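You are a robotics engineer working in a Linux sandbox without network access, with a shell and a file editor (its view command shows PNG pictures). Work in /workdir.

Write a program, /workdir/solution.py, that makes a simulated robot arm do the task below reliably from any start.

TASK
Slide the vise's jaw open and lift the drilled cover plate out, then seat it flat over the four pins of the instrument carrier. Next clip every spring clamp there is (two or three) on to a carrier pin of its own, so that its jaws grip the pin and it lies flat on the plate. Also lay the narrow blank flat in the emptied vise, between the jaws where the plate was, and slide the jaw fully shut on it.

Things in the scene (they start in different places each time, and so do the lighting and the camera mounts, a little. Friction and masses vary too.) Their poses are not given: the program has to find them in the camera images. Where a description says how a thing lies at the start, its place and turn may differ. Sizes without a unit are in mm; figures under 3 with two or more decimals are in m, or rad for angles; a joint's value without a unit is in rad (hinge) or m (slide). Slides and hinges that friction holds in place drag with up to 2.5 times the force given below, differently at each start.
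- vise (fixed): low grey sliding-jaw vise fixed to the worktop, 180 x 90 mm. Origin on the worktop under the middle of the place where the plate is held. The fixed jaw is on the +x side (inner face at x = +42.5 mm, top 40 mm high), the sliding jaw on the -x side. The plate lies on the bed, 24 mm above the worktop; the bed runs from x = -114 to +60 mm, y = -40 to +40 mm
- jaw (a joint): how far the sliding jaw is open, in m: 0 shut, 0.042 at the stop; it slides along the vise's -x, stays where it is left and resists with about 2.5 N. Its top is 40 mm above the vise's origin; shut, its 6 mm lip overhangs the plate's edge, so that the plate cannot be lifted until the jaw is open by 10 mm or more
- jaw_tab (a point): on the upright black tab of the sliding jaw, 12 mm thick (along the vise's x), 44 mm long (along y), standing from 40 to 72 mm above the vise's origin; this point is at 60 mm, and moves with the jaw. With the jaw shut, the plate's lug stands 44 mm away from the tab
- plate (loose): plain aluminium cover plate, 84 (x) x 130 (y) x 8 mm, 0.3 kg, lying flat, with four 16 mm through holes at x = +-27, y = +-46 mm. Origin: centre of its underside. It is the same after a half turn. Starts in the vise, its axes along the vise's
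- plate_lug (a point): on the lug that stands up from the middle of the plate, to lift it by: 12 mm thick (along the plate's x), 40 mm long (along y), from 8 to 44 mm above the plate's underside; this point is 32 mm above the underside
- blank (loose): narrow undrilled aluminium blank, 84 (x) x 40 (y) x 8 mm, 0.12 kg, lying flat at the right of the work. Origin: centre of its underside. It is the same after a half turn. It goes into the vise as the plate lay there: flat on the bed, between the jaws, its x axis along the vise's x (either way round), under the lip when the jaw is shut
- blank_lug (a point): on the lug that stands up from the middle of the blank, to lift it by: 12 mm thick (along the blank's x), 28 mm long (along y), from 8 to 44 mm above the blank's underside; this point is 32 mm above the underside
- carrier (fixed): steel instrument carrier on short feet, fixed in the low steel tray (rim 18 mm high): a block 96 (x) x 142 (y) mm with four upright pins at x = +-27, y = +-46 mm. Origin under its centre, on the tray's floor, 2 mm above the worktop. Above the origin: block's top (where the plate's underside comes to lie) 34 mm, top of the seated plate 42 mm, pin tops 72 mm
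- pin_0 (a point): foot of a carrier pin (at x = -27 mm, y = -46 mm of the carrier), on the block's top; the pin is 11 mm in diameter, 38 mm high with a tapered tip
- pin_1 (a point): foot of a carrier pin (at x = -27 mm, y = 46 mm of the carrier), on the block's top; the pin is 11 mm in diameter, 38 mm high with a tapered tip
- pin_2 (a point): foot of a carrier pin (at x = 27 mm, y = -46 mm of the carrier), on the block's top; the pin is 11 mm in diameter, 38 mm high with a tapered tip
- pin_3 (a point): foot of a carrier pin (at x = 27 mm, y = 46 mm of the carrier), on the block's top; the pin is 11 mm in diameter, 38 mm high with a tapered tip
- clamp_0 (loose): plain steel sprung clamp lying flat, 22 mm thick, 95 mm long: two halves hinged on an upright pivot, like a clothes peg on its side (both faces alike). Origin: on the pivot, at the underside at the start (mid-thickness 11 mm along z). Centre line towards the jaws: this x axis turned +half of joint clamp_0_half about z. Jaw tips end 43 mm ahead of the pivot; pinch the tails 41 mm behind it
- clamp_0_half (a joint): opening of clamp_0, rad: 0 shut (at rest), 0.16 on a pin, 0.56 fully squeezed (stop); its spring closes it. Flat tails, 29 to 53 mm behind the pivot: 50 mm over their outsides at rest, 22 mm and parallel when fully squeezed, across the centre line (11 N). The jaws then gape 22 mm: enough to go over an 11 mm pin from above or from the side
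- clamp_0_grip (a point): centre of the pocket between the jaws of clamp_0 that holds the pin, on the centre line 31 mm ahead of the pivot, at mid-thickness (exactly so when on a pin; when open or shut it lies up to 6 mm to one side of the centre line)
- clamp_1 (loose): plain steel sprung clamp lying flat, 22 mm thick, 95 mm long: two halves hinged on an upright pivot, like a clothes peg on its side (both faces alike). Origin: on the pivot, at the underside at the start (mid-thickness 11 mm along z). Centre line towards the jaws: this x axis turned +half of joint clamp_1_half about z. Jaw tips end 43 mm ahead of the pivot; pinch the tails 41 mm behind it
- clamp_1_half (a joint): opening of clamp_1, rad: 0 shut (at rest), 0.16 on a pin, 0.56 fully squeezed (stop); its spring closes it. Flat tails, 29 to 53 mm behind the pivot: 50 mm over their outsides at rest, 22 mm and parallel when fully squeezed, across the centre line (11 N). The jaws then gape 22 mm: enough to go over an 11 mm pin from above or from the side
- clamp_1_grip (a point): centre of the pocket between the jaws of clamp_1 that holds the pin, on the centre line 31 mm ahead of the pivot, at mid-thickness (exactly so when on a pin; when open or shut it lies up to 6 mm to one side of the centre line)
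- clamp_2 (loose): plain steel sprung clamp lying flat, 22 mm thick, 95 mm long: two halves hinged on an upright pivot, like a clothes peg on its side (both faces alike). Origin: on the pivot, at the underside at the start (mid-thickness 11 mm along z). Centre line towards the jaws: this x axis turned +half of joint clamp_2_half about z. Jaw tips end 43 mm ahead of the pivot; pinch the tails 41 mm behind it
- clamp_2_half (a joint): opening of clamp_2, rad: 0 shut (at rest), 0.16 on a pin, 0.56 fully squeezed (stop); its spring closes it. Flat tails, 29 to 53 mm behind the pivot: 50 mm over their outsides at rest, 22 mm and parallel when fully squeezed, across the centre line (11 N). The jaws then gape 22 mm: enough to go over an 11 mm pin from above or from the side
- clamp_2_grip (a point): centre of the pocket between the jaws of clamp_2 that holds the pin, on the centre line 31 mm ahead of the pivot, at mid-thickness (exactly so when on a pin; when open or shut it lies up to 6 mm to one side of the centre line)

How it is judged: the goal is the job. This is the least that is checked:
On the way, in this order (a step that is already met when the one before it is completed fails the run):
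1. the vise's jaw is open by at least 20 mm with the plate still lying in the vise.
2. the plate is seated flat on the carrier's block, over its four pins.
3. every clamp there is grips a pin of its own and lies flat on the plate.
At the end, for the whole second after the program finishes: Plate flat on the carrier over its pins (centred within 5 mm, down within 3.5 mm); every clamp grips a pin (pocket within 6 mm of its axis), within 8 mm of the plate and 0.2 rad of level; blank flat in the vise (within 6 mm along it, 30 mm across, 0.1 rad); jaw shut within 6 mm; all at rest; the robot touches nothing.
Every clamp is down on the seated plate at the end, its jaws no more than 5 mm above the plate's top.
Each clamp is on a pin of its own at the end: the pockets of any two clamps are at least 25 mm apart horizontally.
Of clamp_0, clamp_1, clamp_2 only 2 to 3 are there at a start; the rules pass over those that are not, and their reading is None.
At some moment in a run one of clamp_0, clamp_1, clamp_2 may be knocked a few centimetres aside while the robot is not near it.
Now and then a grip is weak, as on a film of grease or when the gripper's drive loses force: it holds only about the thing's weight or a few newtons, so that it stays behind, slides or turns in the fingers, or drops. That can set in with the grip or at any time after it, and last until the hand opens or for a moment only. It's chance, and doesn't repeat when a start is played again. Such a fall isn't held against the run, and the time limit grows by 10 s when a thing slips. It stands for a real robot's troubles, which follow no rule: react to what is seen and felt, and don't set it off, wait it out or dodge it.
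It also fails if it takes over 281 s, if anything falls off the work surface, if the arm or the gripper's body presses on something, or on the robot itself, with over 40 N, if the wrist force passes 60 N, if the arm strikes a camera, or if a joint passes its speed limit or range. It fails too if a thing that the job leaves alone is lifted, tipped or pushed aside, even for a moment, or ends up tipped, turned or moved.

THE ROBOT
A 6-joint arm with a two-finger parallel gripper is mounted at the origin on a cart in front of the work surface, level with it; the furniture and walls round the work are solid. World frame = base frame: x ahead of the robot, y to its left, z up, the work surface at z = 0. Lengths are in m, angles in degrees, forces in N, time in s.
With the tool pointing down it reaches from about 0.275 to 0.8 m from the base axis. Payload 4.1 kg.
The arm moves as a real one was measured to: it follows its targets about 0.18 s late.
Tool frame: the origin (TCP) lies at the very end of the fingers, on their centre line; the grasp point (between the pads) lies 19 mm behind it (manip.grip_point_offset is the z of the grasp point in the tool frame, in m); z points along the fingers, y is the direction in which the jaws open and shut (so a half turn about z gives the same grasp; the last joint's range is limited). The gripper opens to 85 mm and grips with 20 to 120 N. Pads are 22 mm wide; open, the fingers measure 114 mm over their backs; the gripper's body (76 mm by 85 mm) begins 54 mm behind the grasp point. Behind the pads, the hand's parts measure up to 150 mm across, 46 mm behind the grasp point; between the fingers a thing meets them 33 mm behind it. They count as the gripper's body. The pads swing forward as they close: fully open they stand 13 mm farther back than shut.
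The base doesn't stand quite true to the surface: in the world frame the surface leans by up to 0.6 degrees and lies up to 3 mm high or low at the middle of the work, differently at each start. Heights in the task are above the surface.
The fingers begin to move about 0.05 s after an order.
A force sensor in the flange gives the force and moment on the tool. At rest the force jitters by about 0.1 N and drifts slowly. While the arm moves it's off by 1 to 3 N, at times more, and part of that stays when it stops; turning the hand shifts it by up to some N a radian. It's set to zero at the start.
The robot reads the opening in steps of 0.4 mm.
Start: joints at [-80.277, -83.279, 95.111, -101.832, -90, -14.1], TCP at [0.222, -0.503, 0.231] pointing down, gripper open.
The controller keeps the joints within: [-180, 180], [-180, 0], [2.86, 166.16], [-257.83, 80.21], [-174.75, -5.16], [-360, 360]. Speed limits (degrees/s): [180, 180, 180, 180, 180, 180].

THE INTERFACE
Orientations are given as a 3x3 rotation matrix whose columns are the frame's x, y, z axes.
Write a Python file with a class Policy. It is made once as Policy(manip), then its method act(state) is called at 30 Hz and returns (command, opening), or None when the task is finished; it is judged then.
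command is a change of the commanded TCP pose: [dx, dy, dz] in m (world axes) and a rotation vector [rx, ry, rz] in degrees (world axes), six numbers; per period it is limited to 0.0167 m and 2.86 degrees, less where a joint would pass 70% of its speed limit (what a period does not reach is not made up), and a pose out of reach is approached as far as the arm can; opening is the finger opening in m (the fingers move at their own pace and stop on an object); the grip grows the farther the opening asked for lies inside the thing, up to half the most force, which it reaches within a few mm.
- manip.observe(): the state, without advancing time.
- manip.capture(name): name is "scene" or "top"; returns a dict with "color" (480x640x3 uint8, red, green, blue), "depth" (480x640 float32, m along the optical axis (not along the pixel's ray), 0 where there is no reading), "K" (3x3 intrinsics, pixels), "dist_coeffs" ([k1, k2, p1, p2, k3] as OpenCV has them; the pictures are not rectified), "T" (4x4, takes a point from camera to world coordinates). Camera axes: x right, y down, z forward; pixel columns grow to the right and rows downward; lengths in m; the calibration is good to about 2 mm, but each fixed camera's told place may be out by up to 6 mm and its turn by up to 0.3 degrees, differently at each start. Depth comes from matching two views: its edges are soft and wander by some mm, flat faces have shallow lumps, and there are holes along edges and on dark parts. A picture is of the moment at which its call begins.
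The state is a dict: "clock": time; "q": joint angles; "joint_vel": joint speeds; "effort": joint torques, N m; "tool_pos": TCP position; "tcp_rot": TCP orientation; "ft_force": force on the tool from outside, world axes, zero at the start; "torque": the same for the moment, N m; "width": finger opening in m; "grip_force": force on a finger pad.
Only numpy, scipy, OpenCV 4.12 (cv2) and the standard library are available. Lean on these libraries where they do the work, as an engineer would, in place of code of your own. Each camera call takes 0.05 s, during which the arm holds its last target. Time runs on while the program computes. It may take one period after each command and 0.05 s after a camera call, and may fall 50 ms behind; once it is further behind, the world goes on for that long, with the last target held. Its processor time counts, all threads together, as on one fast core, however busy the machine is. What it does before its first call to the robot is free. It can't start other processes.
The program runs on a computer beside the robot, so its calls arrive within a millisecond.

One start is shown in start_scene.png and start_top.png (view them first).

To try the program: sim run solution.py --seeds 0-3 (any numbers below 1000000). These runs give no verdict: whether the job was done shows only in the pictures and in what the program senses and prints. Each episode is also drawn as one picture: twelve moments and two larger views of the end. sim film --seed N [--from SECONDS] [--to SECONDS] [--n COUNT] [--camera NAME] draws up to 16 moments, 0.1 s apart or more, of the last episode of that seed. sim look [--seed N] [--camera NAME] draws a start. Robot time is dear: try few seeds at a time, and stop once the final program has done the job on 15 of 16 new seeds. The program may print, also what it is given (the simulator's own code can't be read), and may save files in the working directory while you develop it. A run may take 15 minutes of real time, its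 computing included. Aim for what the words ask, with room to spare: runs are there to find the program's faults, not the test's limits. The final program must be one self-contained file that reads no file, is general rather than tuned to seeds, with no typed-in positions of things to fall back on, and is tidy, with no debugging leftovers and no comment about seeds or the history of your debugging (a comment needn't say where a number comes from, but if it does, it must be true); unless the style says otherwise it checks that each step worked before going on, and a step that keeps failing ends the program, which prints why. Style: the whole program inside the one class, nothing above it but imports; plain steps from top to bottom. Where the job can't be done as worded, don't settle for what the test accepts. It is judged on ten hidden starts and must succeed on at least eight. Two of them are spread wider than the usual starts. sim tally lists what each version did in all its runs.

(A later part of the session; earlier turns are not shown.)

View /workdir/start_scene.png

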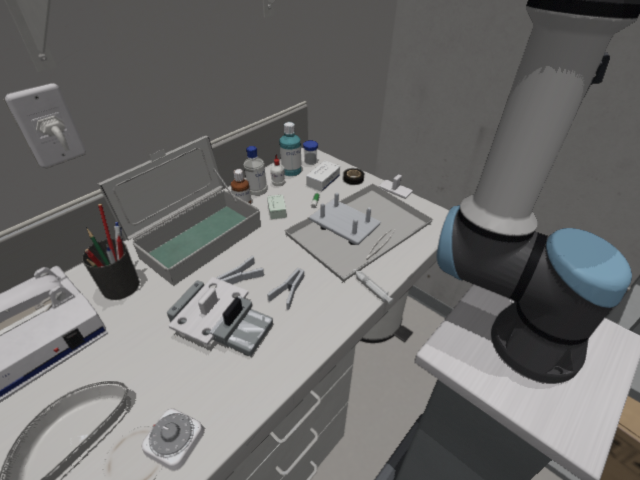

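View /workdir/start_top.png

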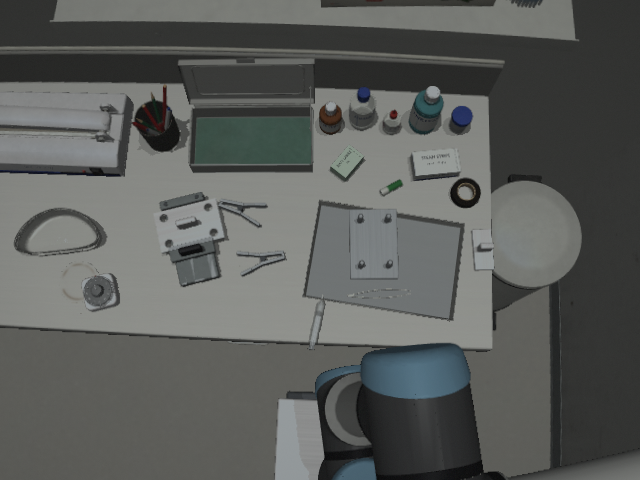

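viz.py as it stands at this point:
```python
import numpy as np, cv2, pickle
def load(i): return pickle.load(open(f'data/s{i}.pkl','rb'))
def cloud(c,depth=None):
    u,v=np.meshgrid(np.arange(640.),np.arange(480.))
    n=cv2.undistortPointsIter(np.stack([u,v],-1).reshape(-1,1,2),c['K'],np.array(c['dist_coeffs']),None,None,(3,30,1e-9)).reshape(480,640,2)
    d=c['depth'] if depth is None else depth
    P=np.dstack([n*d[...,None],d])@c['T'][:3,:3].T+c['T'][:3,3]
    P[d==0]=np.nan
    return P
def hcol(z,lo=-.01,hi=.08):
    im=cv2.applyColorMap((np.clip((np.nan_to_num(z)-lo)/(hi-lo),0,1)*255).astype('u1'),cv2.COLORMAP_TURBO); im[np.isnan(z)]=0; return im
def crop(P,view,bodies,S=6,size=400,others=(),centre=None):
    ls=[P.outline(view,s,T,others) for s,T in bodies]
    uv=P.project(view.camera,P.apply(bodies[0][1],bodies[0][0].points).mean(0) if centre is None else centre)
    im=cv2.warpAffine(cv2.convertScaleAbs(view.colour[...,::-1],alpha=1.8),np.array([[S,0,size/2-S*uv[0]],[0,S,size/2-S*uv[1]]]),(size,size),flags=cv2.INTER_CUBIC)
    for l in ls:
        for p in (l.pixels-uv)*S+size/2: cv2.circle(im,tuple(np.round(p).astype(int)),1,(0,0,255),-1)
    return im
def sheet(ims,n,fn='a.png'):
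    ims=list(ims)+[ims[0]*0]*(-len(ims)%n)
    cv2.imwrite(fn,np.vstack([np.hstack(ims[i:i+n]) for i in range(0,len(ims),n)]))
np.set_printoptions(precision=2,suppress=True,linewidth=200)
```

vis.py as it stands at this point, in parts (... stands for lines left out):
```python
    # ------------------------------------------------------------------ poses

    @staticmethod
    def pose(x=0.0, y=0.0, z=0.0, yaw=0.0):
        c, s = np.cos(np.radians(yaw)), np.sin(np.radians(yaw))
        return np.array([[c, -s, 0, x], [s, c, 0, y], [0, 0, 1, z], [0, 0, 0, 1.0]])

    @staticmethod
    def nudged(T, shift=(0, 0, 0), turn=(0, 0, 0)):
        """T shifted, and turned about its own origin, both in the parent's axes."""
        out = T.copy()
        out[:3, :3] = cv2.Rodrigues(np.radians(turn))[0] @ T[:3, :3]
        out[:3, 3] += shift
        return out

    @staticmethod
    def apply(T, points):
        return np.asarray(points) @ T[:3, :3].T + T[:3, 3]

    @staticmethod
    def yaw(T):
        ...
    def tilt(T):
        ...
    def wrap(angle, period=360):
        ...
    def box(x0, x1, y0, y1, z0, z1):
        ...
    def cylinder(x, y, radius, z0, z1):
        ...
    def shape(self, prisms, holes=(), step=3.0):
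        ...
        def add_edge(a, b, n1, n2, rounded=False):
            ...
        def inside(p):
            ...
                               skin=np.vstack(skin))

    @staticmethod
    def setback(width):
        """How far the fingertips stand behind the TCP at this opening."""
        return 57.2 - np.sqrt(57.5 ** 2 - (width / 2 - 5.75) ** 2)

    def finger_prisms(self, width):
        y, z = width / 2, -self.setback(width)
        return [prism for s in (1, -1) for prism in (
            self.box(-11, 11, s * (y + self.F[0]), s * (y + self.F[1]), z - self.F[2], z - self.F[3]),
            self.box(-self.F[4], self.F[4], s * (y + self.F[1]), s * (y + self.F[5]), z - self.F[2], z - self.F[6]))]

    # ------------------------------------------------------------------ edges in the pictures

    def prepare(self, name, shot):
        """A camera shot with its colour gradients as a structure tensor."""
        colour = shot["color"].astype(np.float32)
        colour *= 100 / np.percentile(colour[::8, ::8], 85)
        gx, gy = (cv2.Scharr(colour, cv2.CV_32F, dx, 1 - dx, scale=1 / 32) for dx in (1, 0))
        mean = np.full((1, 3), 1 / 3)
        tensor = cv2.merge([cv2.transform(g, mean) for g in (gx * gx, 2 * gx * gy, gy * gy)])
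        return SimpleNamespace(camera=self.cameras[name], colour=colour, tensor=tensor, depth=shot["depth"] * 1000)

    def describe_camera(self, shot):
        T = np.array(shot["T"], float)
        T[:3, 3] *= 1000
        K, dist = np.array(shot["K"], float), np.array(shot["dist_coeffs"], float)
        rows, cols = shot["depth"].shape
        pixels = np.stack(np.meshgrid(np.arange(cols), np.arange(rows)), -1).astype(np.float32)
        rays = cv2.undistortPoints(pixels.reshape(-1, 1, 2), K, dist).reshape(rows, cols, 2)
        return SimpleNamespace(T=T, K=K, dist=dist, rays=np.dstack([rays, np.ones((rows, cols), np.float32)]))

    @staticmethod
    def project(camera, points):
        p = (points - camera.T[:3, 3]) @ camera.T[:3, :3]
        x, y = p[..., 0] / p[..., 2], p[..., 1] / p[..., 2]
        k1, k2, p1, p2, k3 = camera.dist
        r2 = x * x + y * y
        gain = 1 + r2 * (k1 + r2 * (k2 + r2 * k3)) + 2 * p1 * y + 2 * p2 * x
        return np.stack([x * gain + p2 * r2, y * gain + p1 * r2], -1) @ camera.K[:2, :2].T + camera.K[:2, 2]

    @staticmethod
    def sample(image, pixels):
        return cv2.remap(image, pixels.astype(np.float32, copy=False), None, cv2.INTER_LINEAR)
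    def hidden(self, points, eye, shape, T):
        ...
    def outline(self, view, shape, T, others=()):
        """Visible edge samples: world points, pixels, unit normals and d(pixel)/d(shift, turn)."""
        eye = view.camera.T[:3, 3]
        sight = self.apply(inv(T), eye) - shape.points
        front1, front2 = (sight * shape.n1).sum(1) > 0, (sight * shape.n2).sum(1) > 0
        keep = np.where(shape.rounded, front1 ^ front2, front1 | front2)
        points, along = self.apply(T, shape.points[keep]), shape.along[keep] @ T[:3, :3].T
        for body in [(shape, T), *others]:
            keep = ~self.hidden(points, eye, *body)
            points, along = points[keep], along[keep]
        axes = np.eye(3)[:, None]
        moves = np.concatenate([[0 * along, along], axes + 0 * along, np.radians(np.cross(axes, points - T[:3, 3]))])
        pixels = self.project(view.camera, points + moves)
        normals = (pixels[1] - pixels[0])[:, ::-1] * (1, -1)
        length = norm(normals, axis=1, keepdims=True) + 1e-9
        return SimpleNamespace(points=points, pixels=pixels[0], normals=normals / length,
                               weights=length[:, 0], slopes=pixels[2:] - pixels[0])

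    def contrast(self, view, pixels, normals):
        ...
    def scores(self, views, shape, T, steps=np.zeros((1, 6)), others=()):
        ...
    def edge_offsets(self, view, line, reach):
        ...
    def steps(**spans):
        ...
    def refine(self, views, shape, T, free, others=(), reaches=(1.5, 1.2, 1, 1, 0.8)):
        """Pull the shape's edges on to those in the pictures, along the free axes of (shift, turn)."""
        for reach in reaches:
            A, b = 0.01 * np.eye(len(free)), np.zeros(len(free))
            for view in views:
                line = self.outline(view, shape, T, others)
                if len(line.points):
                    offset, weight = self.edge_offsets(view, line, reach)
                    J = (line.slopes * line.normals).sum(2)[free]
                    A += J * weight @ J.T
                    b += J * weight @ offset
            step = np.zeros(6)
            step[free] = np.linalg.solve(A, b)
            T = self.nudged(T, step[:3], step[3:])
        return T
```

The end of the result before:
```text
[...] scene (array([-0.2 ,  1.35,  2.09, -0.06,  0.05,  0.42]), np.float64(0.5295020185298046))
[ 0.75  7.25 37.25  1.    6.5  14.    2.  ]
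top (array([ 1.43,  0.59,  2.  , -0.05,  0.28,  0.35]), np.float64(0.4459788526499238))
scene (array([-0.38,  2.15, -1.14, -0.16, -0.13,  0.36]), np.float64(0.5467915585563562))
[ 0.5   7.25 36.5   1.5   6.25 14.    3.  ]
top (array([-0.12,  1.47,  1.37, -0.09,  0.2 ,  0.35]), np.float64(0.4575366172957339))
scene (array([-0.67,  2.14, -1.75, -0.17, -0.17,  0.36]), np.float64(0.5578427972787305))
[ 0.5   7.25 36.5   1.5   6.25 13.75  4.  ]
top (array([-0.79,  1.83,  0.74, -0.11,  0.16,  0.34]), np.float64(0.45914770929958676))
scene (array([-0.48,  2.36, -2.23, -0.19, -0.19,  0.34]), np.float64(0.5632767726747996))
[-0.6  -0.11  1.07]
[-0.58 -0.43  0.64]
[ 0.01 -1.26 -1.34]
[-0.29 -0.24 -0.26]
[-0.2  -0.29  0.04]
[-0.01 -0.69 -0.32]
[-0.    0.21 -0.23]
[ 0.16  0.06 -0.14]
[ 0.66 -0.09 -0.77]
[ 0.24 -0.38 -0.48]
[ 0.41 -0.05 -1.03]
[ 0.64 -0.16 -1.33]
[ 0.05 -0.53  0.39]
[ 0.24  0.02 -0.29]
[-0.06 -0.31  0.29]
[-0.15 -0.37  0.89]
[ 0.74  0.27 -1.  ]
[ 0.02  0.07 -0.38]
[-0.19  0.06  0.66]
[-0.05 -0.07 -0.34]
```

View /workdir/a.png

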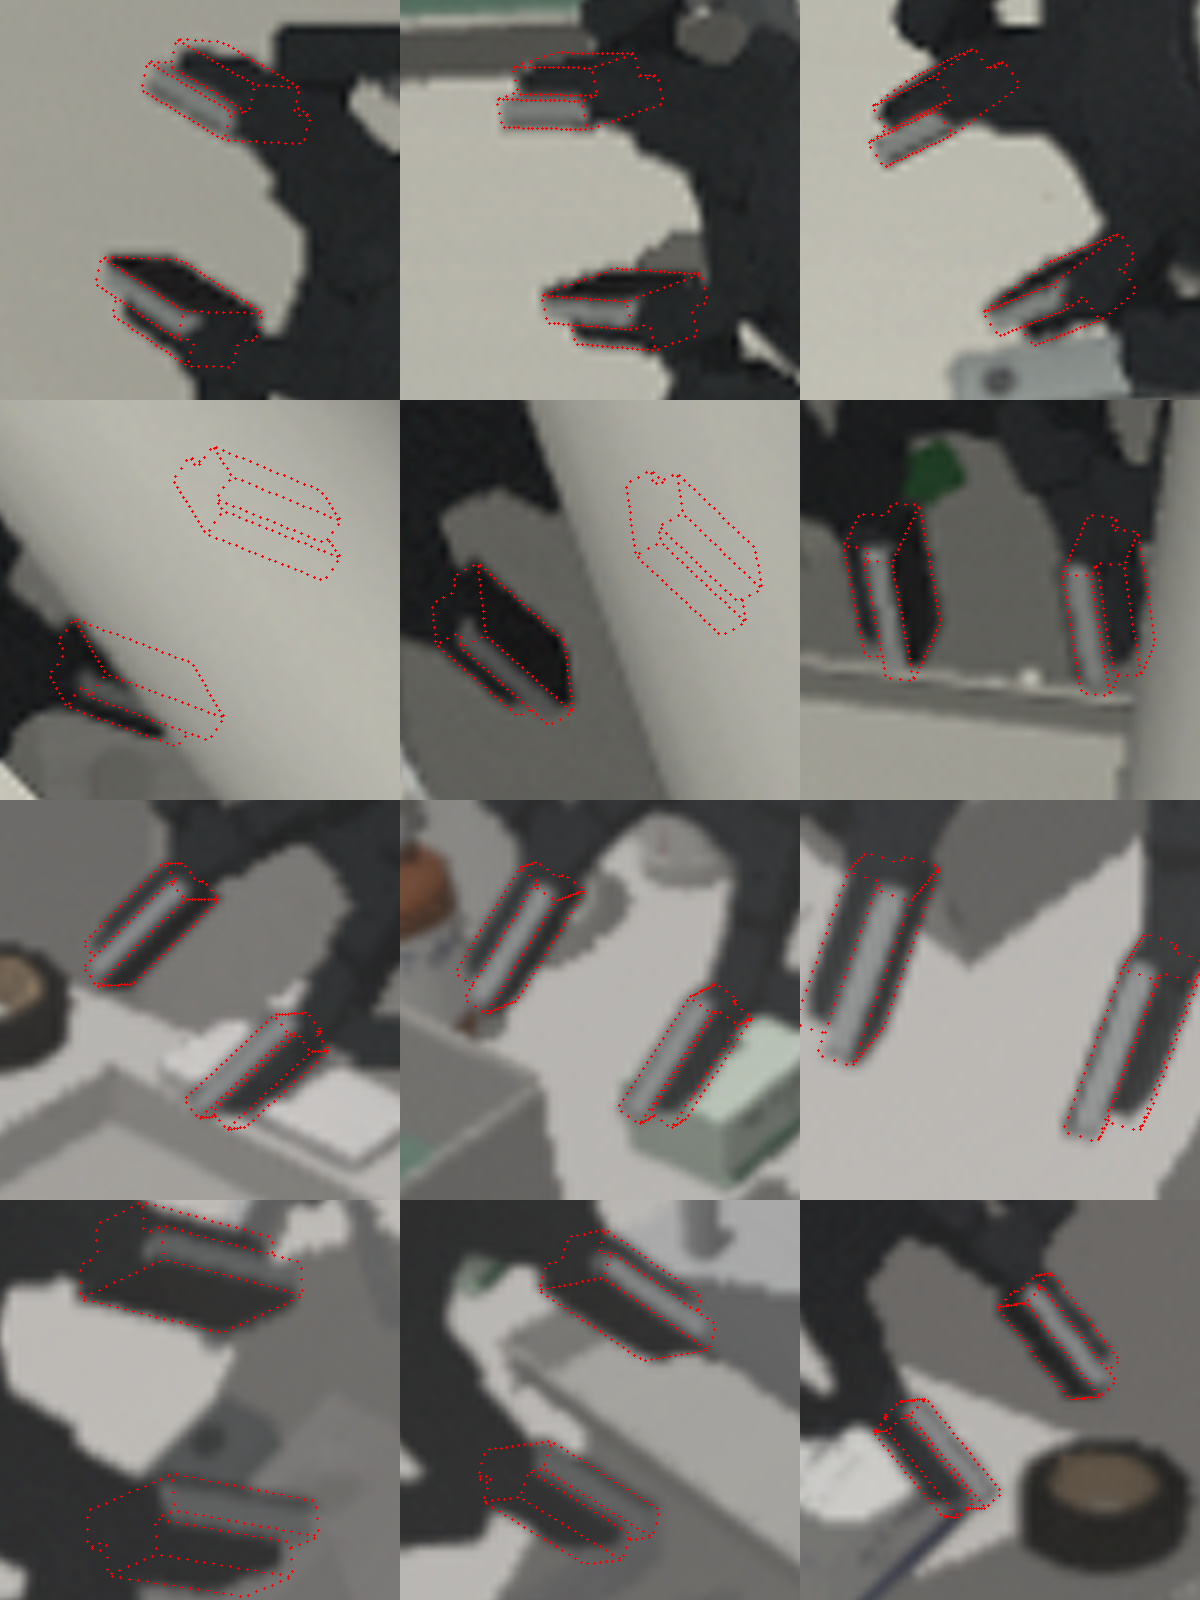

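```bash
cd /workdir; python3 - <<'E'
s=open('vis.py').read()
a=s.index("    def finger_prisms"); b=s.index("    # ------------------------------------------------------------------ edges in the pictures")
s=s[:a]+'''    def finger_prisms(self, width):
        y, z = width / 2, -self.setback(width)
        return [prism for s in (1, -1) for prism in (
            self.box(-11, 11, s * (y + 0.5), s * (y + 7.25), z - 36.5, z - 1.5),
            self.box(-6.25, 6.25, s * (y + 7.25), s * (y + 13.75), z - 36.5, z - 4))]

    def clamp_shape(self, opening):
        """A clamp opened by so many rad: origin under the pivot, x along the centre line."""
        jaw = np.array([(0, 6), (43, 3), (43, 8), (0, 11)])
        tail = np.array([(-53, 6), (1, 6), (1, 11), (-53, 11)])
        prisms = [self.cylinder(0, 0, 6, 2, 20)]
        for part, angle in ((jaw, opening / 2), (tail, opening / 2 - 0.28)):
            outline = part @ self.pose(yaw=np.degrees(angle))[:2, :2].T
            prisms += [(outline, 0, 22), (outline * (1, -1), 0, 22)]
        return self.shape(prisms)

    def make_shapes(self):
        box = self.box
        self.vise_shape = self.shape([box(-114, 60, -40, 40, 0, 24), box(42.5, 60, -45, 45, 24, 40)])
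        self.jaw_shape = self.shape([box(-68, -36.5, -45, 45, 32, 40), box(-62, -50, -22, 22, 40, 72)])
        self.plate_shape = self.shape([box(-42, 42, -65, 65, 0, 8), box(-6, 6, -20, 20, 8, 44)],
                                      [self.cylinder(x, y, 8, 0, 8) for x, y in self.PINS])
        self.blank_shape = self.shape([box(-42, 42, -20, 20, 0, 8), box(-6, 6, -14, 14, 8, 44)])
        self.carrier_shape = self.shape([box(-48, 48, -71, 71, 26, 34)]
                                        + [self.cylinder(x, y, 5.5, 34, 68) for x, y in self.PINS])
        self.loaded_shape = self.shape(
            self.vise_shape.prisms + self.jaw_shape.prisms
            + [(outline, z0 + self.BED, z1 + self.BED) for outline, z0, z1 in self.plate_shape.prisms],
            [self.cylinder(x, y, 8, 0, self.BED + 8) for x, y in self.PINS])
        self.shut_shape, self.clipped_shape, self.squeezed_shape = map(self.clamp_shape, (0, 0.16, 0.56))
        self.finger_shape = self.shape(self.finger_prisms(self.SHOW_WIDTH), step=2)

'''+s[b:]
s=s.replace('''            points, along = points[keep], along[keep]
        axes =''','''            points, along = points[keep], along[keep]
        u, v = np.clip(self.project(view.camera, points), 0, np.array(view.depth.shape[::-1]) - 1).astype(int).T
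        keep = (view.depth[v, u] == 0) | (view.depth[v, u] > (points - eye) @ view.camera.T[:3, 2] - 70)
        points, along = points[keep], along[keep]
        axes =''')
s=s.replace('along the free axes of (shift, turn)','moving only along the rows of free').replace("(line.slopes * line.normals).sum(2)[free]","free @ (line.slopes * line.normals).sum(2)").replace('''            step = np.zeros(6)
            step[free] = np.linalg.solve(A, b)
''','''            step = np.linalg.solve(A, b) @ free
''')
s+='''
    def calibrate(self, camera, sightings):
        """Correct a camera's pose so that the fingers appear where the arm held them."""
        told = camera.T
        steps = self.steps(x=(20, 1), y=(20, 1))
        steps[:, :3] = steps[:, :3] @ told[:3, :3].T
        total = sum(self.scores([view], self.finger_shape, hand, steps) for view, hand in sightings)
        camera.T = self.nudged(told, -steps[total.argmax(), :3])
        for reach in (1.5, 1.5, 1.2, 1.2, 1, 1, 1, 0.8, 0.8, 0.8):
            A = np.diag([0.02] * 3 + [7.0] * 3)
            b = -A @ self.difference(camera.T, told)
            for view, hand in sightings:
                line = self.outline(view, self.finger_shape, hand)
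                if len(line.points):
                    offset, weight = self.edge_offsets(view, line, reach)
                    J = -(line.slopes[:3] * line.normals).sum(2)
                    J = np.vstack([J, np.radians(np.cross(line.points - camera.T[:3, 3], J.T)).T])
                    A += J * weight @ J.T
                    b += J * weight @ offset
            step = np.linalg.solve(A, b)
            camera.T = self.nudged(camera.T, step[:3], step[3:])
        return np.median([self.scores([view], self.finger_shape, hand) for view, hand in sightings])

    # ------------------------------------------------------------------ finding things

    def cloud(self, view):
        depth = cv2.medianBlur(view.depth, 3)
        seen = depth > 0
        return self.apply(np.float32(view.camera.T), view.camera.rays[seen] * depth[seen][:, None])

    def cells(self, points):
        """Map cell of each point, and whether it lies on the map."""
        ij = np.rint((points[..., :2] - self.MAP_CORNER) / self.CELL).astype(int)
        return np.clip(ij, 0, np.array(self.MAP_SIZE) - 1), ((ij >= 0) & (ij < self.MAP_SIZE)).all(-1)

    @staticmethod
    def worktop_plane(points):
        """The worktop as z = a x + b y + c."""
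        points = points[abs(points[:, 2]) < 25][::7]
        A, plane = np.c_[points[:, :2], np.ones(len(points))], np.array([0, 0, np.median(points[:, 2])])
        for limit in (10, 6, 4, 4, 4):
            near = abs(A @ plane - points[:, 2]) < limit
            plane = np.linalg.lstsq(A[near], points[near, 2], rcond=None)[0]
        return plane

    def height_map(self, views):
        """Height above the worktop in each map cell, and the worktop's plane, from all the depth pictures."""
        total, count, planes = np.zeros(self.MAP_SIZE), np.zeros(self.MAP_SIZE), []
        for view in views:
            points = self.cloud(view)
            ij, on_map = self.cells(points)
            keep = on_map & (points[:, 2] > -25) & (points[:, 2] < 200)
            points, index = points[keep], np.ravel_multi_index(ij[keep].T, self.MAP_SIZE)
            planes.append(self.worktop_plane(points))
            height = points[:, 2] - points[:, :2] @ planes[-1][:2] - planes[-1][2]
            total += np.bincount(index, height, total.size).reshape(self.MAP_SIZE)
            count += np.bincount(index, None, total.size).reshape(self.MAP_SIZE)
        total, count = (cv2.GaussianBlur(a, (0, 0), 0.7) for a in (total, count))
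        return np.float32(total / (count + 1e-3)), np.mean(planes, 0)

    def relief(self, shape, T, corner, size):
        """The height map of a level shape."""
        relief = np.zeros(size, np.float32)
        for outline, _, top in sorted(shape.prisms, key=lambda prism: prism[2]):
            ij = (outline @ T[:2, :2].T + T[:2, 3] - corner) / self.CELL
            cv2.fillConvexPoly(relief, np.int32(np.rint(ij[:, ::-1] * 16)), float(top + T[2, 3]), shift=4)
        return relief

    def candidates(self, heights, shape, count):
        """The places and turns at which the height map looks most like the shape."""
        half = int(norm(shape.points[:, :2], axis=1).max() / self.CELL) + 4
        yaws, fits = np.arange(0, 360, 10), []
        for yaw in yaws:
            relief = self.relief(shape, self.pose(yaw=yaw), -half * self.CELL, (2 * half + 1,) * 2)
            mask = cv2.dilate(np.float32(relief > 0), np.ones((5, 5)))
            relief = cv2.GaussianBlur((relief + cv2.erode(relief, np.ones((2, 2)))) / 2, (0, 0), 1.3) * mask
            fits.append((2 * cv2.filter2D(heights, -1, relief) - cv2.filter2D(heights ** 2, -1, mask))
                        / (relief ** 2).sum())
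        fit, turn = np.max(fits, 0), yaws[np.argmax(fits, 0)]
        peaks = np.argwhere((fit == ndimage.maximum_filter(fit, 7)) & (fit > 0.2))
        peaks = sorted(map(tuple, peaks), key=lambda ij: -fit[ij])[:count]
        return [(*(np.array(ij) * self.CELL + self.MAP_CORNER), turn[ij], fit[ij]) for ij in peaks]

    def level_pose(self, x, y, height, yaw):
        """A pose parallel to the worktop, at this height above it."""
        a, b, c = self.plane
        return self.nudged(self.pose(x, y, a * x + b * y + c + height, yaw), turn=np.degrees([b, -a, 0]))

    def height(self, points):
        return points[..., 2] - points[..., :2] @ self.plane[:2] - self.plane[2]

    def match(self, views, shape, T, reach=9, turn=12, others=()):
        """The best fit of a shape slid and turned a little from T, and its score."""
        steps = self.steps(x=(reach, 1.5), y=(reach, 1.5), yaw=(turn, 2))
        best = steps[self.scores(views, shape, T, steps, others).argmax()]
        T = self.refine(views, shape, self.nudged(T, best[:3], best[3:]), self.SLIDING, others)
        return T, self.scores(views, shape, T, others=others)[0]

    def find(self, views, heights, shape, count, base=0):
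        """Level poses of a shape with their scores, the best first."""
        found = []
        for x, y, yaw, fit in self.candidates(heights, shape, count):
            T, score = self.match(views, shape, self.level_pose(x, y, base, yaw))
            found.append((T, score, fit))
        return sorted(found, key=lambda item: -item[1] * item[2])
'''
s=s.replace('''    @staticmethod
    def apply(''','''    @staticmethod
    def difference(A, B):
        """The shift and the turn that take B to A."""
        turn = Rotation.from_matrix(A[:3, :3] @ B[:3, :3].T).as_rotvec(degrees=True)
        return np.r_[A[:3, 3] - B[:3, 3], turn]

    @staticmethod
    def apply(''')
open('vis.py','w').write(s)
open('head.py','a').write('''    """Moves the cover plate from the vise to the carrier, clamps it there, and shuts the blank in the vise.

    The job is the generator run(), which yields one command per period. Lengths are in mm and angles in
    degrees; poses are 4x4 matrices. Depth says roughly where a thing is, and the edges in the colour
    pictures say exactly, once the cameras have been calibrated on the robot's own fingers.
    """

    PINS = ((-27, -46), (-27, 46), (27, -46), (27, 46))
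    BED, SEAT, PLATE_TOP, PIN_TOP = 24, 34, 42, 72
    TAB_X, JAW_STOP = -56, 42
    SHOW_WIDTH = 40
    MAP_CORNER, MAP_SIZE, CELL = np.array([220, -360]), (140, 256), 4
    SLIDING = np.eye(6)[[0, 1, 5]]

''')
E
cat > t2.py <<'E'
from viz import *
import time
cv2.setNumThreads(1)
exec(open('head.py').read()+open('vis.py').read())
def TT(st):
    T=np.eye(4);T[:3,:3]=st['tcp_rot'];T[:3,3]=st['tool_pos']*1e3;return T
ims=[];D=[]
for i in range(3):
    P=Policy();P.make_shapes()
    out,_=pickle.load(open(f'data/c{i}.pkl','rb'))
    P.cameras={n:P.describe_camera(out[0][n]) for n in('top','scene')}
    t=time.process_time()
    for n,c in P.cameras.items():
        T0=c.T; print(n,P.calibrate(c,[(P.prepare(n,o[n]),TT(o['st'])) for o in out[1:]]),P.difference(c.T,T0))
    V=[P.prepare(n,out[0][n]) for n in P.cameras]
    print('t',time.process_time()-t)
    H,P.plane=P.height_map(V); print(P.plane*[1e3,1e3,1],[P.height_map([v])[1]*[1e3,1e3,1] for v in V])
    F4=np.eye(6)[[0,1,2,5]]
    for nm,cnt,base,k in(('loaded',2,0,1),('carrier',3,2,1),('blank',10,0,1),('shut',10,0,3)):
        t=time.process_time();sh=getattr(P,nm+'_shape');f=P.find(V,H,sh,cnt,base)
        print(nm,'t %.2f'%(time.process_time()-t),[(int(T[0,3]),int(T[1,3]),int(P.yaw(T)),round(float(s),2),round(float(g),2)) for T,s,g in f[:5]])
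        for j,(T,s,g) in enumerate(f[:k]):
            st=P.steps(x=(4,1),y=(4,1),z=(8,1));T=P.nudged(T,st[P.scores(V,sh,T,st).argmax(),:3])
            T=P.refine(V,sh,T,F4);print('   dz',P.height(T[:3,3])-base,P.scores(V,sh,T))
            if nm=='loaded':P.plane[2]+=P.height(T[:3,3])
            if j==0: ims+=[crop(P,v,[(sh,T)],4 if nm=='loaded' else 6 if nm=='carrier' else 8,480) for v in V]
            if not(i==1 and j==2): D.append((nm,V,T))
    if i==0: cv2.imwrite('h.png',cv2.resize(hcol(H[::-1,::-1]/1e3),None,fx=4,fy=4,interpolation=0))
sheet(ims[:16],4); pickle.dump(D,open('data/D.pkl','wb'))
E
export OPENBLAS_NUM_THREADS=1; python3 t2.py
```

View /workdir/a.png

```text
top 0.513670239137542 [-1.75  0.51 -0.12 -0.05  0.11  0.34]
scene 0.5843204140378373 [-0.26  2.18 -2.34 -0.18 -0.18  0.33]
t 1.0244418499999999
[1.41 4.69 6.51] [array([1.33, 5.33, 6.58]), array([1.5 , 4.05, 6.44])]
loaded t 0.86 [(388, 392, 9, 0.58, 0.98), (334, 385, -171, 0.28, 0.85)]
   dz -4.198316495679263 [0.58]
carrier t 0.76 [(463, 26, 81, 0.54, 0.97), (403, 390, 10, 0.34, 0.81), (393, 377, 97, 0.29, 0.88)]
   dz -5.657462021436239 [0.57]
blank t 0.97 [(465, -240, 161, 0.43, 0.67), (518, 290, 142, 0.37, 0.67), (465, 170, 56, 0.3, 0.62), (463, 142, 29, 0.26, 0.53), (333, -169, 75, 0.24, 0.54)]
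   dz -3.482646089951384 [0.6]
shut t 1.11 [(456, 174, 72, 0.63, 0.84), (517, 284, -42, 0.61, 0.87), (402, 259, 3, 0.61, 0.86), (432, 599, -97, 0.33, 0.72), (305, 88, 170, 0.31, 0.74)]
   dz -1.18031818479502 [0.63]
   dz -3.1462226167153293 [0.62]
   dz -8.265966941345006 [0.63]
top 0.49815492984903176 [ 1.42 -2.53  4.1  -0.2  -0.08  0.13]
scene 0.5861701301880475 [-5.05  1.13  4.15 -0.1   0.01  0.1 ]
t 0.7963969989999997
[-4.88 -1.78  3.97] [array([-7.01, -2.64,  6.09]), array([-2.76, -0.91,  1.86])]
loaded t 0.82 [(475, 336, 30, 0.63, 0.97), (427, 307, -146, 0.33, 0.84)]
   dz -1.7226495213209048 [0.63]
carrier t 0.68 [(463, -56, 90, 0.61, 0.98), (475, 340, 120, 0.27, 0.88), (603, -156, 114, 0.23, 0.55)]
   dz -1.4992591325052995 [0.61]
blank t 0.93 [(431, -236, 177, 0.59, 0.53), (601, 35, 110, 0.42, 0.62), (372, 166, 101, 0.39, 0.65), (557, -194, 106, 0.35, 0.6), (302, 76, 166, 0.33, 0.58)]
   dz -1.886274832047532 [0.59]
shut t 1.05 [(363, 169, -83, 0.67, 0.84), (365, 137, 92, 0.42, 0.7), (356, -167, -175, 0.39, 0.73), (305, 87, 160, 0.34, 0.76), (411, 631, 83, 0.38, 0.66)]
   dz -2.38158927580515 [0.67]
   dz 1.2799636523695717 [0.41]
   dz -0.23528589491873264 [0.39]
top 0.5486566980880727 [-1.22  0.3  -1.57 -0.08  0.17  0.21]
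scene 0.6082310851349475 [-0.43 -2.98  4.66 -0.2  -0.03  0.11]
t 0.8912899879999987
[ 5.75  5.86 -1.26] [array([4.28, 5.07, 1.65]), array([ 7.21,  6.65, -4.16])]
loaded t 0.89 [(407, 366, 11, 0.58, 0.98), (353, 352, -168, 0.29, 0.84)]
   dz -1.1092475026784632 [0.58]
carrier t 0.75 [(459, 0, 83, 0.5, 0.96), (407, 365, 100, 0.3, 0.87), (641, 302, 2, 0.22, 0.53)]
   dz -5.40550762872004 [0.52]
blank t 0.98 [(466, 231, 87, 0.34, 0.65), (541, 199, 72, 0.34, 0.62), (376, 160, 91, 0.37, 0.57), (626, 11, 155, 0.37, 0.52), (484, 570, -5, 0.22, 0.6)]
   dz -9.229387720110223 [0.35]
shut t 1.15 [(458, 228, -99, 0.64, 0.9), (533, 200, 79, 0.64, 0.89), (368, 175, -92, 0.63, 0.85), (366, 136, 92, 0.42, 0.78), (414, 600, 89, 0.42, 0.66)]
   dz -1.9838162464844018 [0.65]
   dz -2.259185861821276 [0.66]
   dz -2.0703486328150404 [0.65]
```

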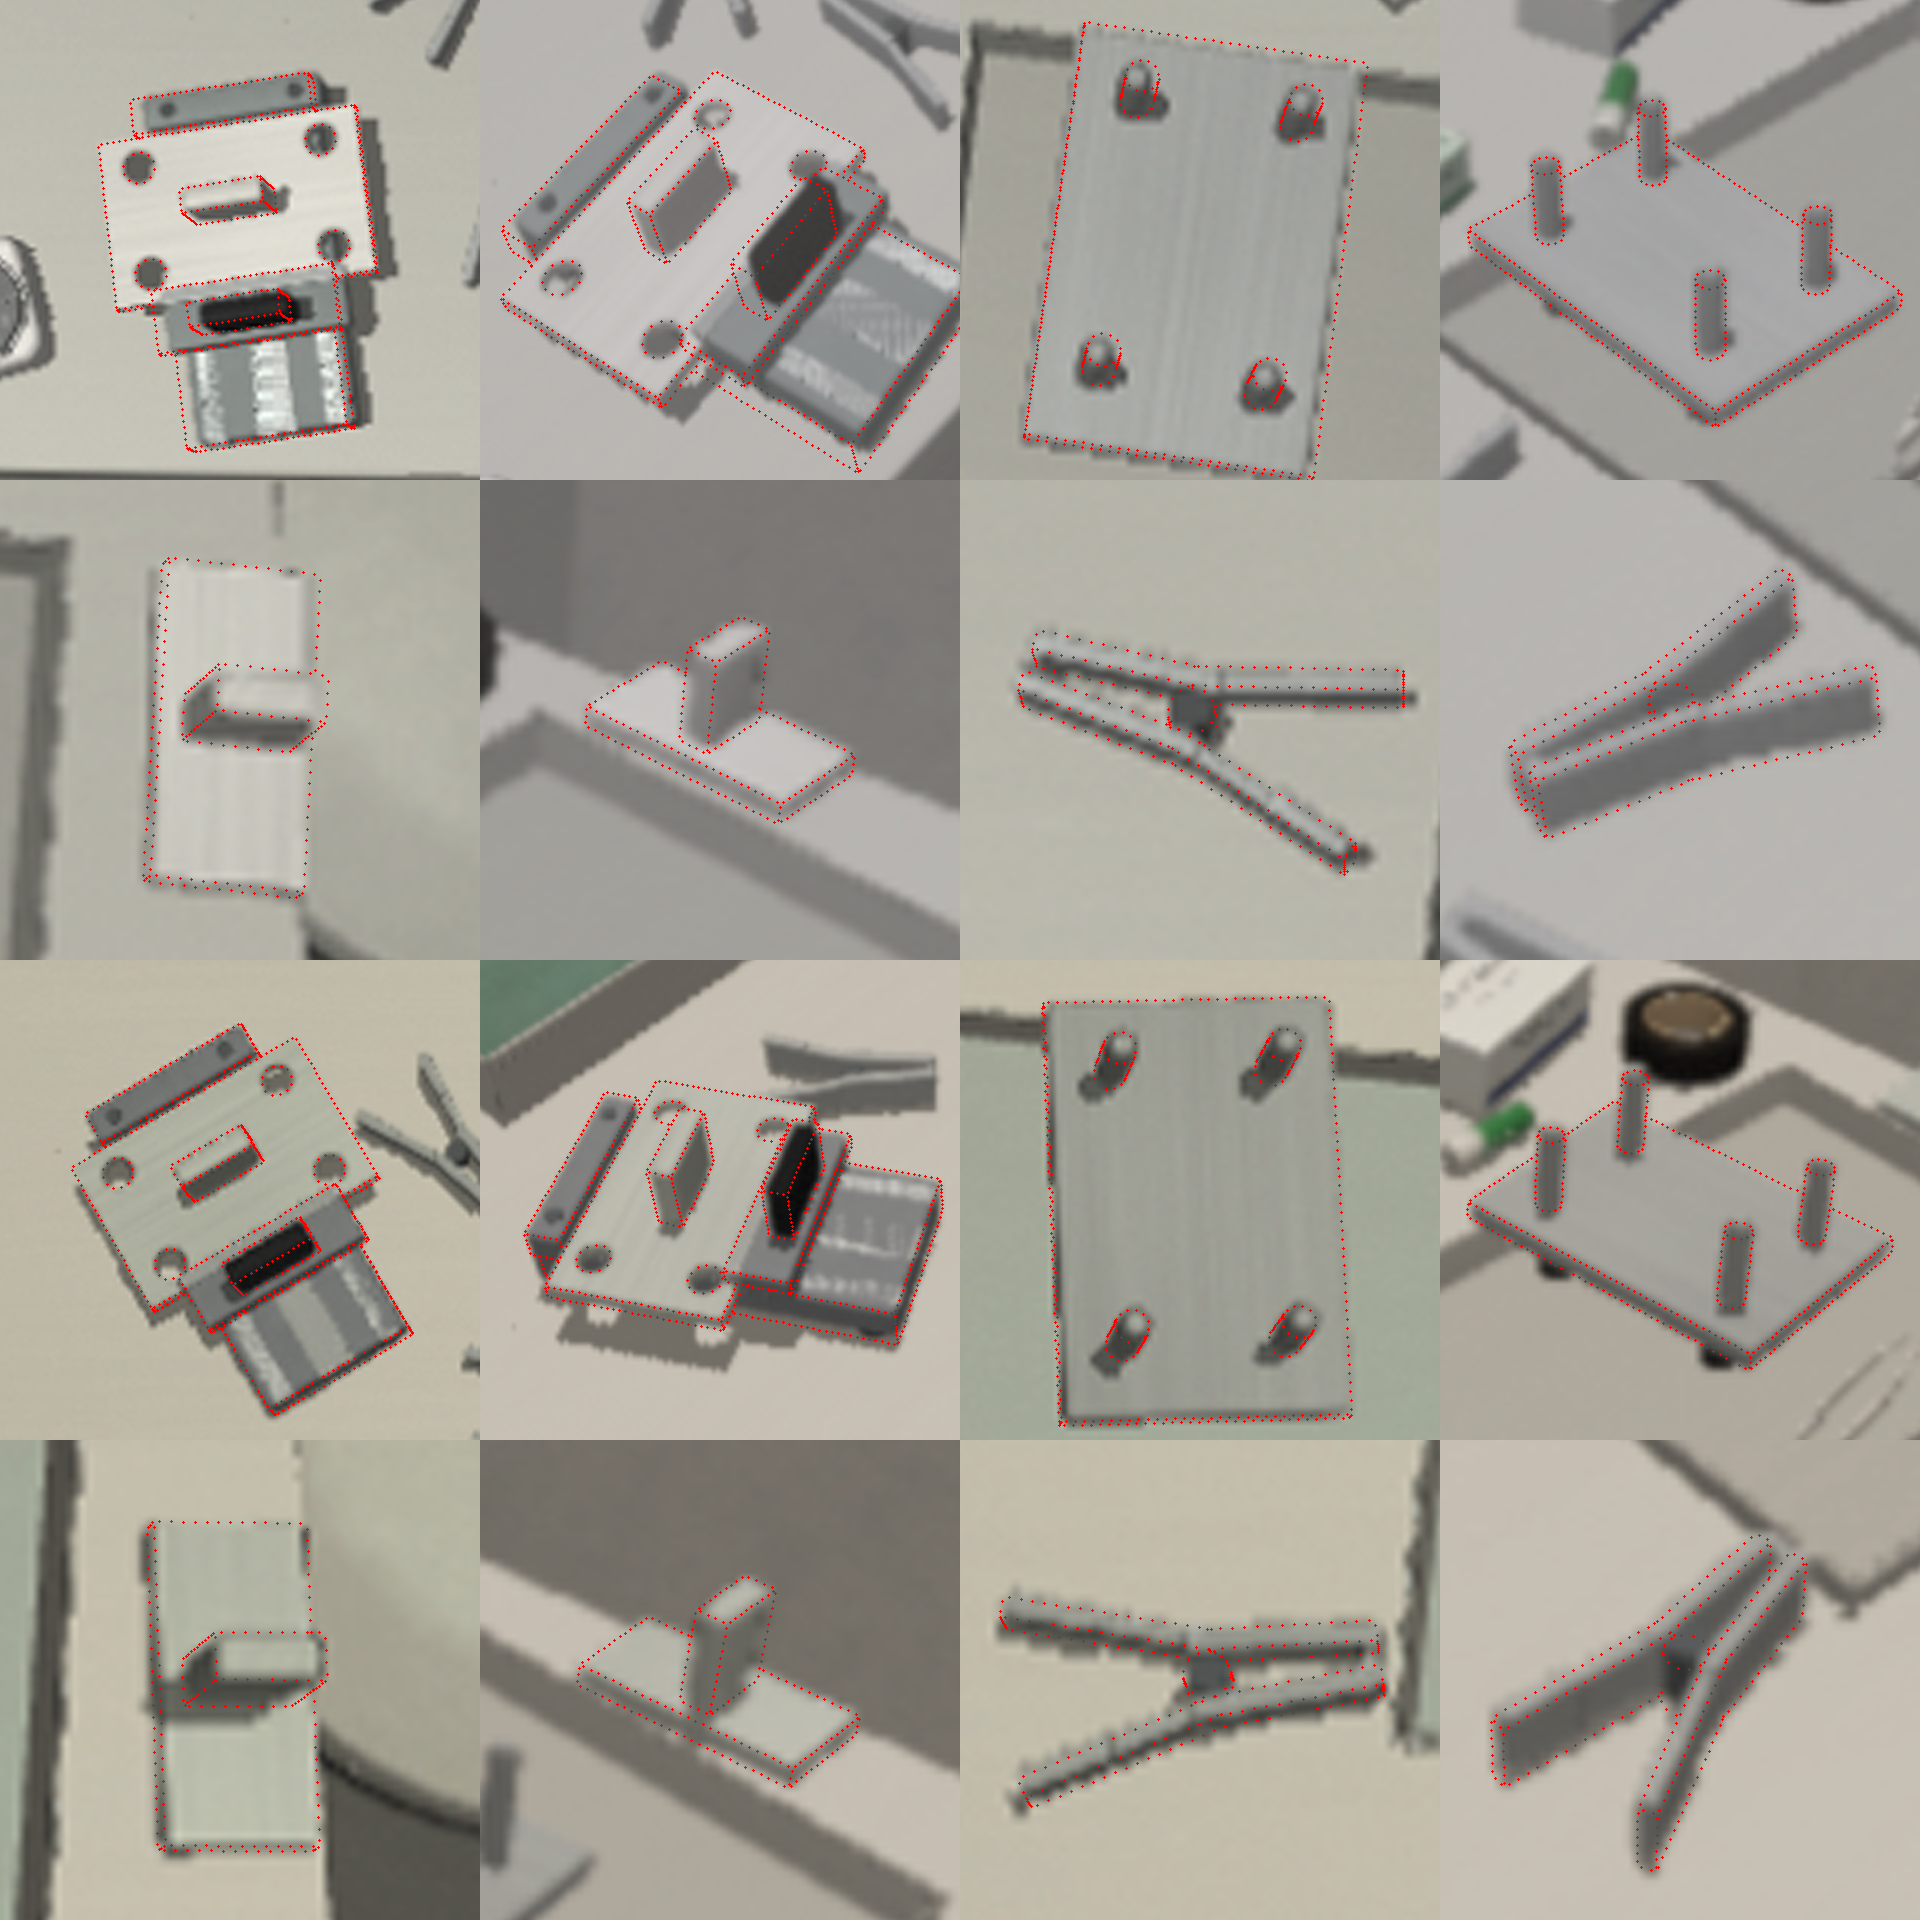

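```bash
cd /workdir; export OPENBLAS_NUM_THREADS=1; cat > t3.py <<'E'
from viz import *
exec(open('head.py').read()+open('vis.py').read())
ims=[]
for i in range(8):
    P=Policy();d=load(i)
    P.cameras={n:P.describe_camera(d[n][0]) for n in('top','scene')}
    H,_=P.height_map([P.prepare(n,d[n][0]) for n in P.cameras])
    ims.append(cv2.resize(hcol(H[::-1,::-1]/1e3,-.005,.045),None,fx=3,fy=3,interpolation=0))
sheet(ims,2,'h.png')
D=pickle.load(open('data/D.pkl','rb'));box=P.box;F4=np.eye(6)[[0,1,2,5]]
def carrier(p): return P.shape([box(-p[0],p[0],-p[1],p[1],p[2],34)]+[P.cylinder(x,y,p[3],34,p[4]) for x,y in P.PINS])
def loaded(p): return P.shape([box(p[0],60,-p[1],p[1],p[2],24),box(42.5,p[3],-p[4],p[4],24,40),box(p[5],p[6],-p[7],p[7],p[8],40),box(p[9],p[10],-p[11],p[11],40,p[12]),box(-42,42,-65,65,24,32),box(-p[13],p[13],-p[14],p[14],32,p[15])],[P.cylinder(x,y,p[16],0,32) for x,y in P.PINS])
def shut(p):
    jaw=np.array([(0,p[0]),(p[9],p[1]),(p[9],p[2]),(0,p[3])]);tail=np.array([(p[10],p[4]),(1,p[5]),(1,p[6]),(p[10],11)])
    pr=[P.cylinder(0,0,p[7],22-p[8],p[8])]
    for part,a in((jaw,0),(tail,-.28)):
        o=part@P.pose(yaw=np.degrees(a))[:2,:2].T;pr+=[(o,0,22),(o*(1,-1),0,22)]
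    return P.shape(pr)
for fn,p in((carrier,[48,71,26,5.5,68]),(loaded,[-114,40,6,60,45,-68,-36.5,45,26,-62,-50,22,72,6,20,68,8]),(shut,[6,3,8,11,6,6,11,6,20,43,-53])):
    p=np.array(p,float);S=[[V,T] for n,V,T in D if n==fn.__name__ and P.scores(V,fn(p),T)>.48]
    for it in range(3):
        for i in range(len(p)):
            ds=[-1.5,-.5,0,.5,1.5];sc=[]
            for d in ds:
                sh=fn(p+np.eye(len(p))[i]*d);sc.append(np.mean([P.scores(V,sh,T) for V,T in S]))
            p[i]+=ds[np.argmax(sc)]
        T0=[s[1] for s in S]
        for s in S:s[1]=P.refine(s[0],fn(p),s[1],F4)
        print(fn.__name__,p,max(sc),np.array([s[1][2,3] for s in S]))
E
time python3 t3.py
```

View /workdir/h.png

```text
carrier [47.5 70.5 24.5  6.  68.5] 0.5722737480049974 [-0.41  1.07 -2.98]
carrier [47.5 70.  24.5  6.  68.5] 0.5711787821825358 [-0.55  0.94 -3.32]
carrier [47.5 70.5 25.   6.  68.5] 0.5709413903803822 [-0.62  0.97 -3.26]
loaded [-114.5   38.5    6.5   59.5   44.5  -68.5  -37.    45.    25.5  -62.   -51.5   22.    70.5    6.    19.5   68.5    9.5] 0.626693233185904 [ 4.26 -1.72  1.9 ]
loaded [-114.    38.5    6.    59.5   44.5  -69.   -37.    45.    25.5  -61.5  -52.    20.5   70.     6.    19.5   68.     9. ] 0.6349235094869649 [ 4.34 -1.66  1.89]
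loaded [-114.5   38.5    6.5   59.5   44.5  -69.   -37.    45.    26.   -62.   -52.    20.5   68.5    6.    19.5   68.     9. ] 0.6351478317330587 [ 4.37 -1.72  1.87]
shut [  6.    1.5   8.   11.    7.5   6.   11.    6.   18.5  43.5 -51.5] 0.6500623133853437 [ 2.48 -0.14 -4.5  -3.44 -0.48 -0.33 -1.6 ]
shut [  6.    1.5   8.5  11.    8.    6.   10.5   6.5  17.   43.5 -51.5] 0.6569609362034167 [ 2.28  1.66 -4.67 -3.6  -0.56 -0.44 -1.62]
shut [  6.    1.    8.5  11.    8.5   6.   10.    7.   17.5  43.5 -51.5] 0.6608660643880067 [ 2.21  3.21 -4.89 -3.83 -0.56 -0.45 -1.55]

real	0m39.726s
user	0m37.720s
sys	0m1.488s
```

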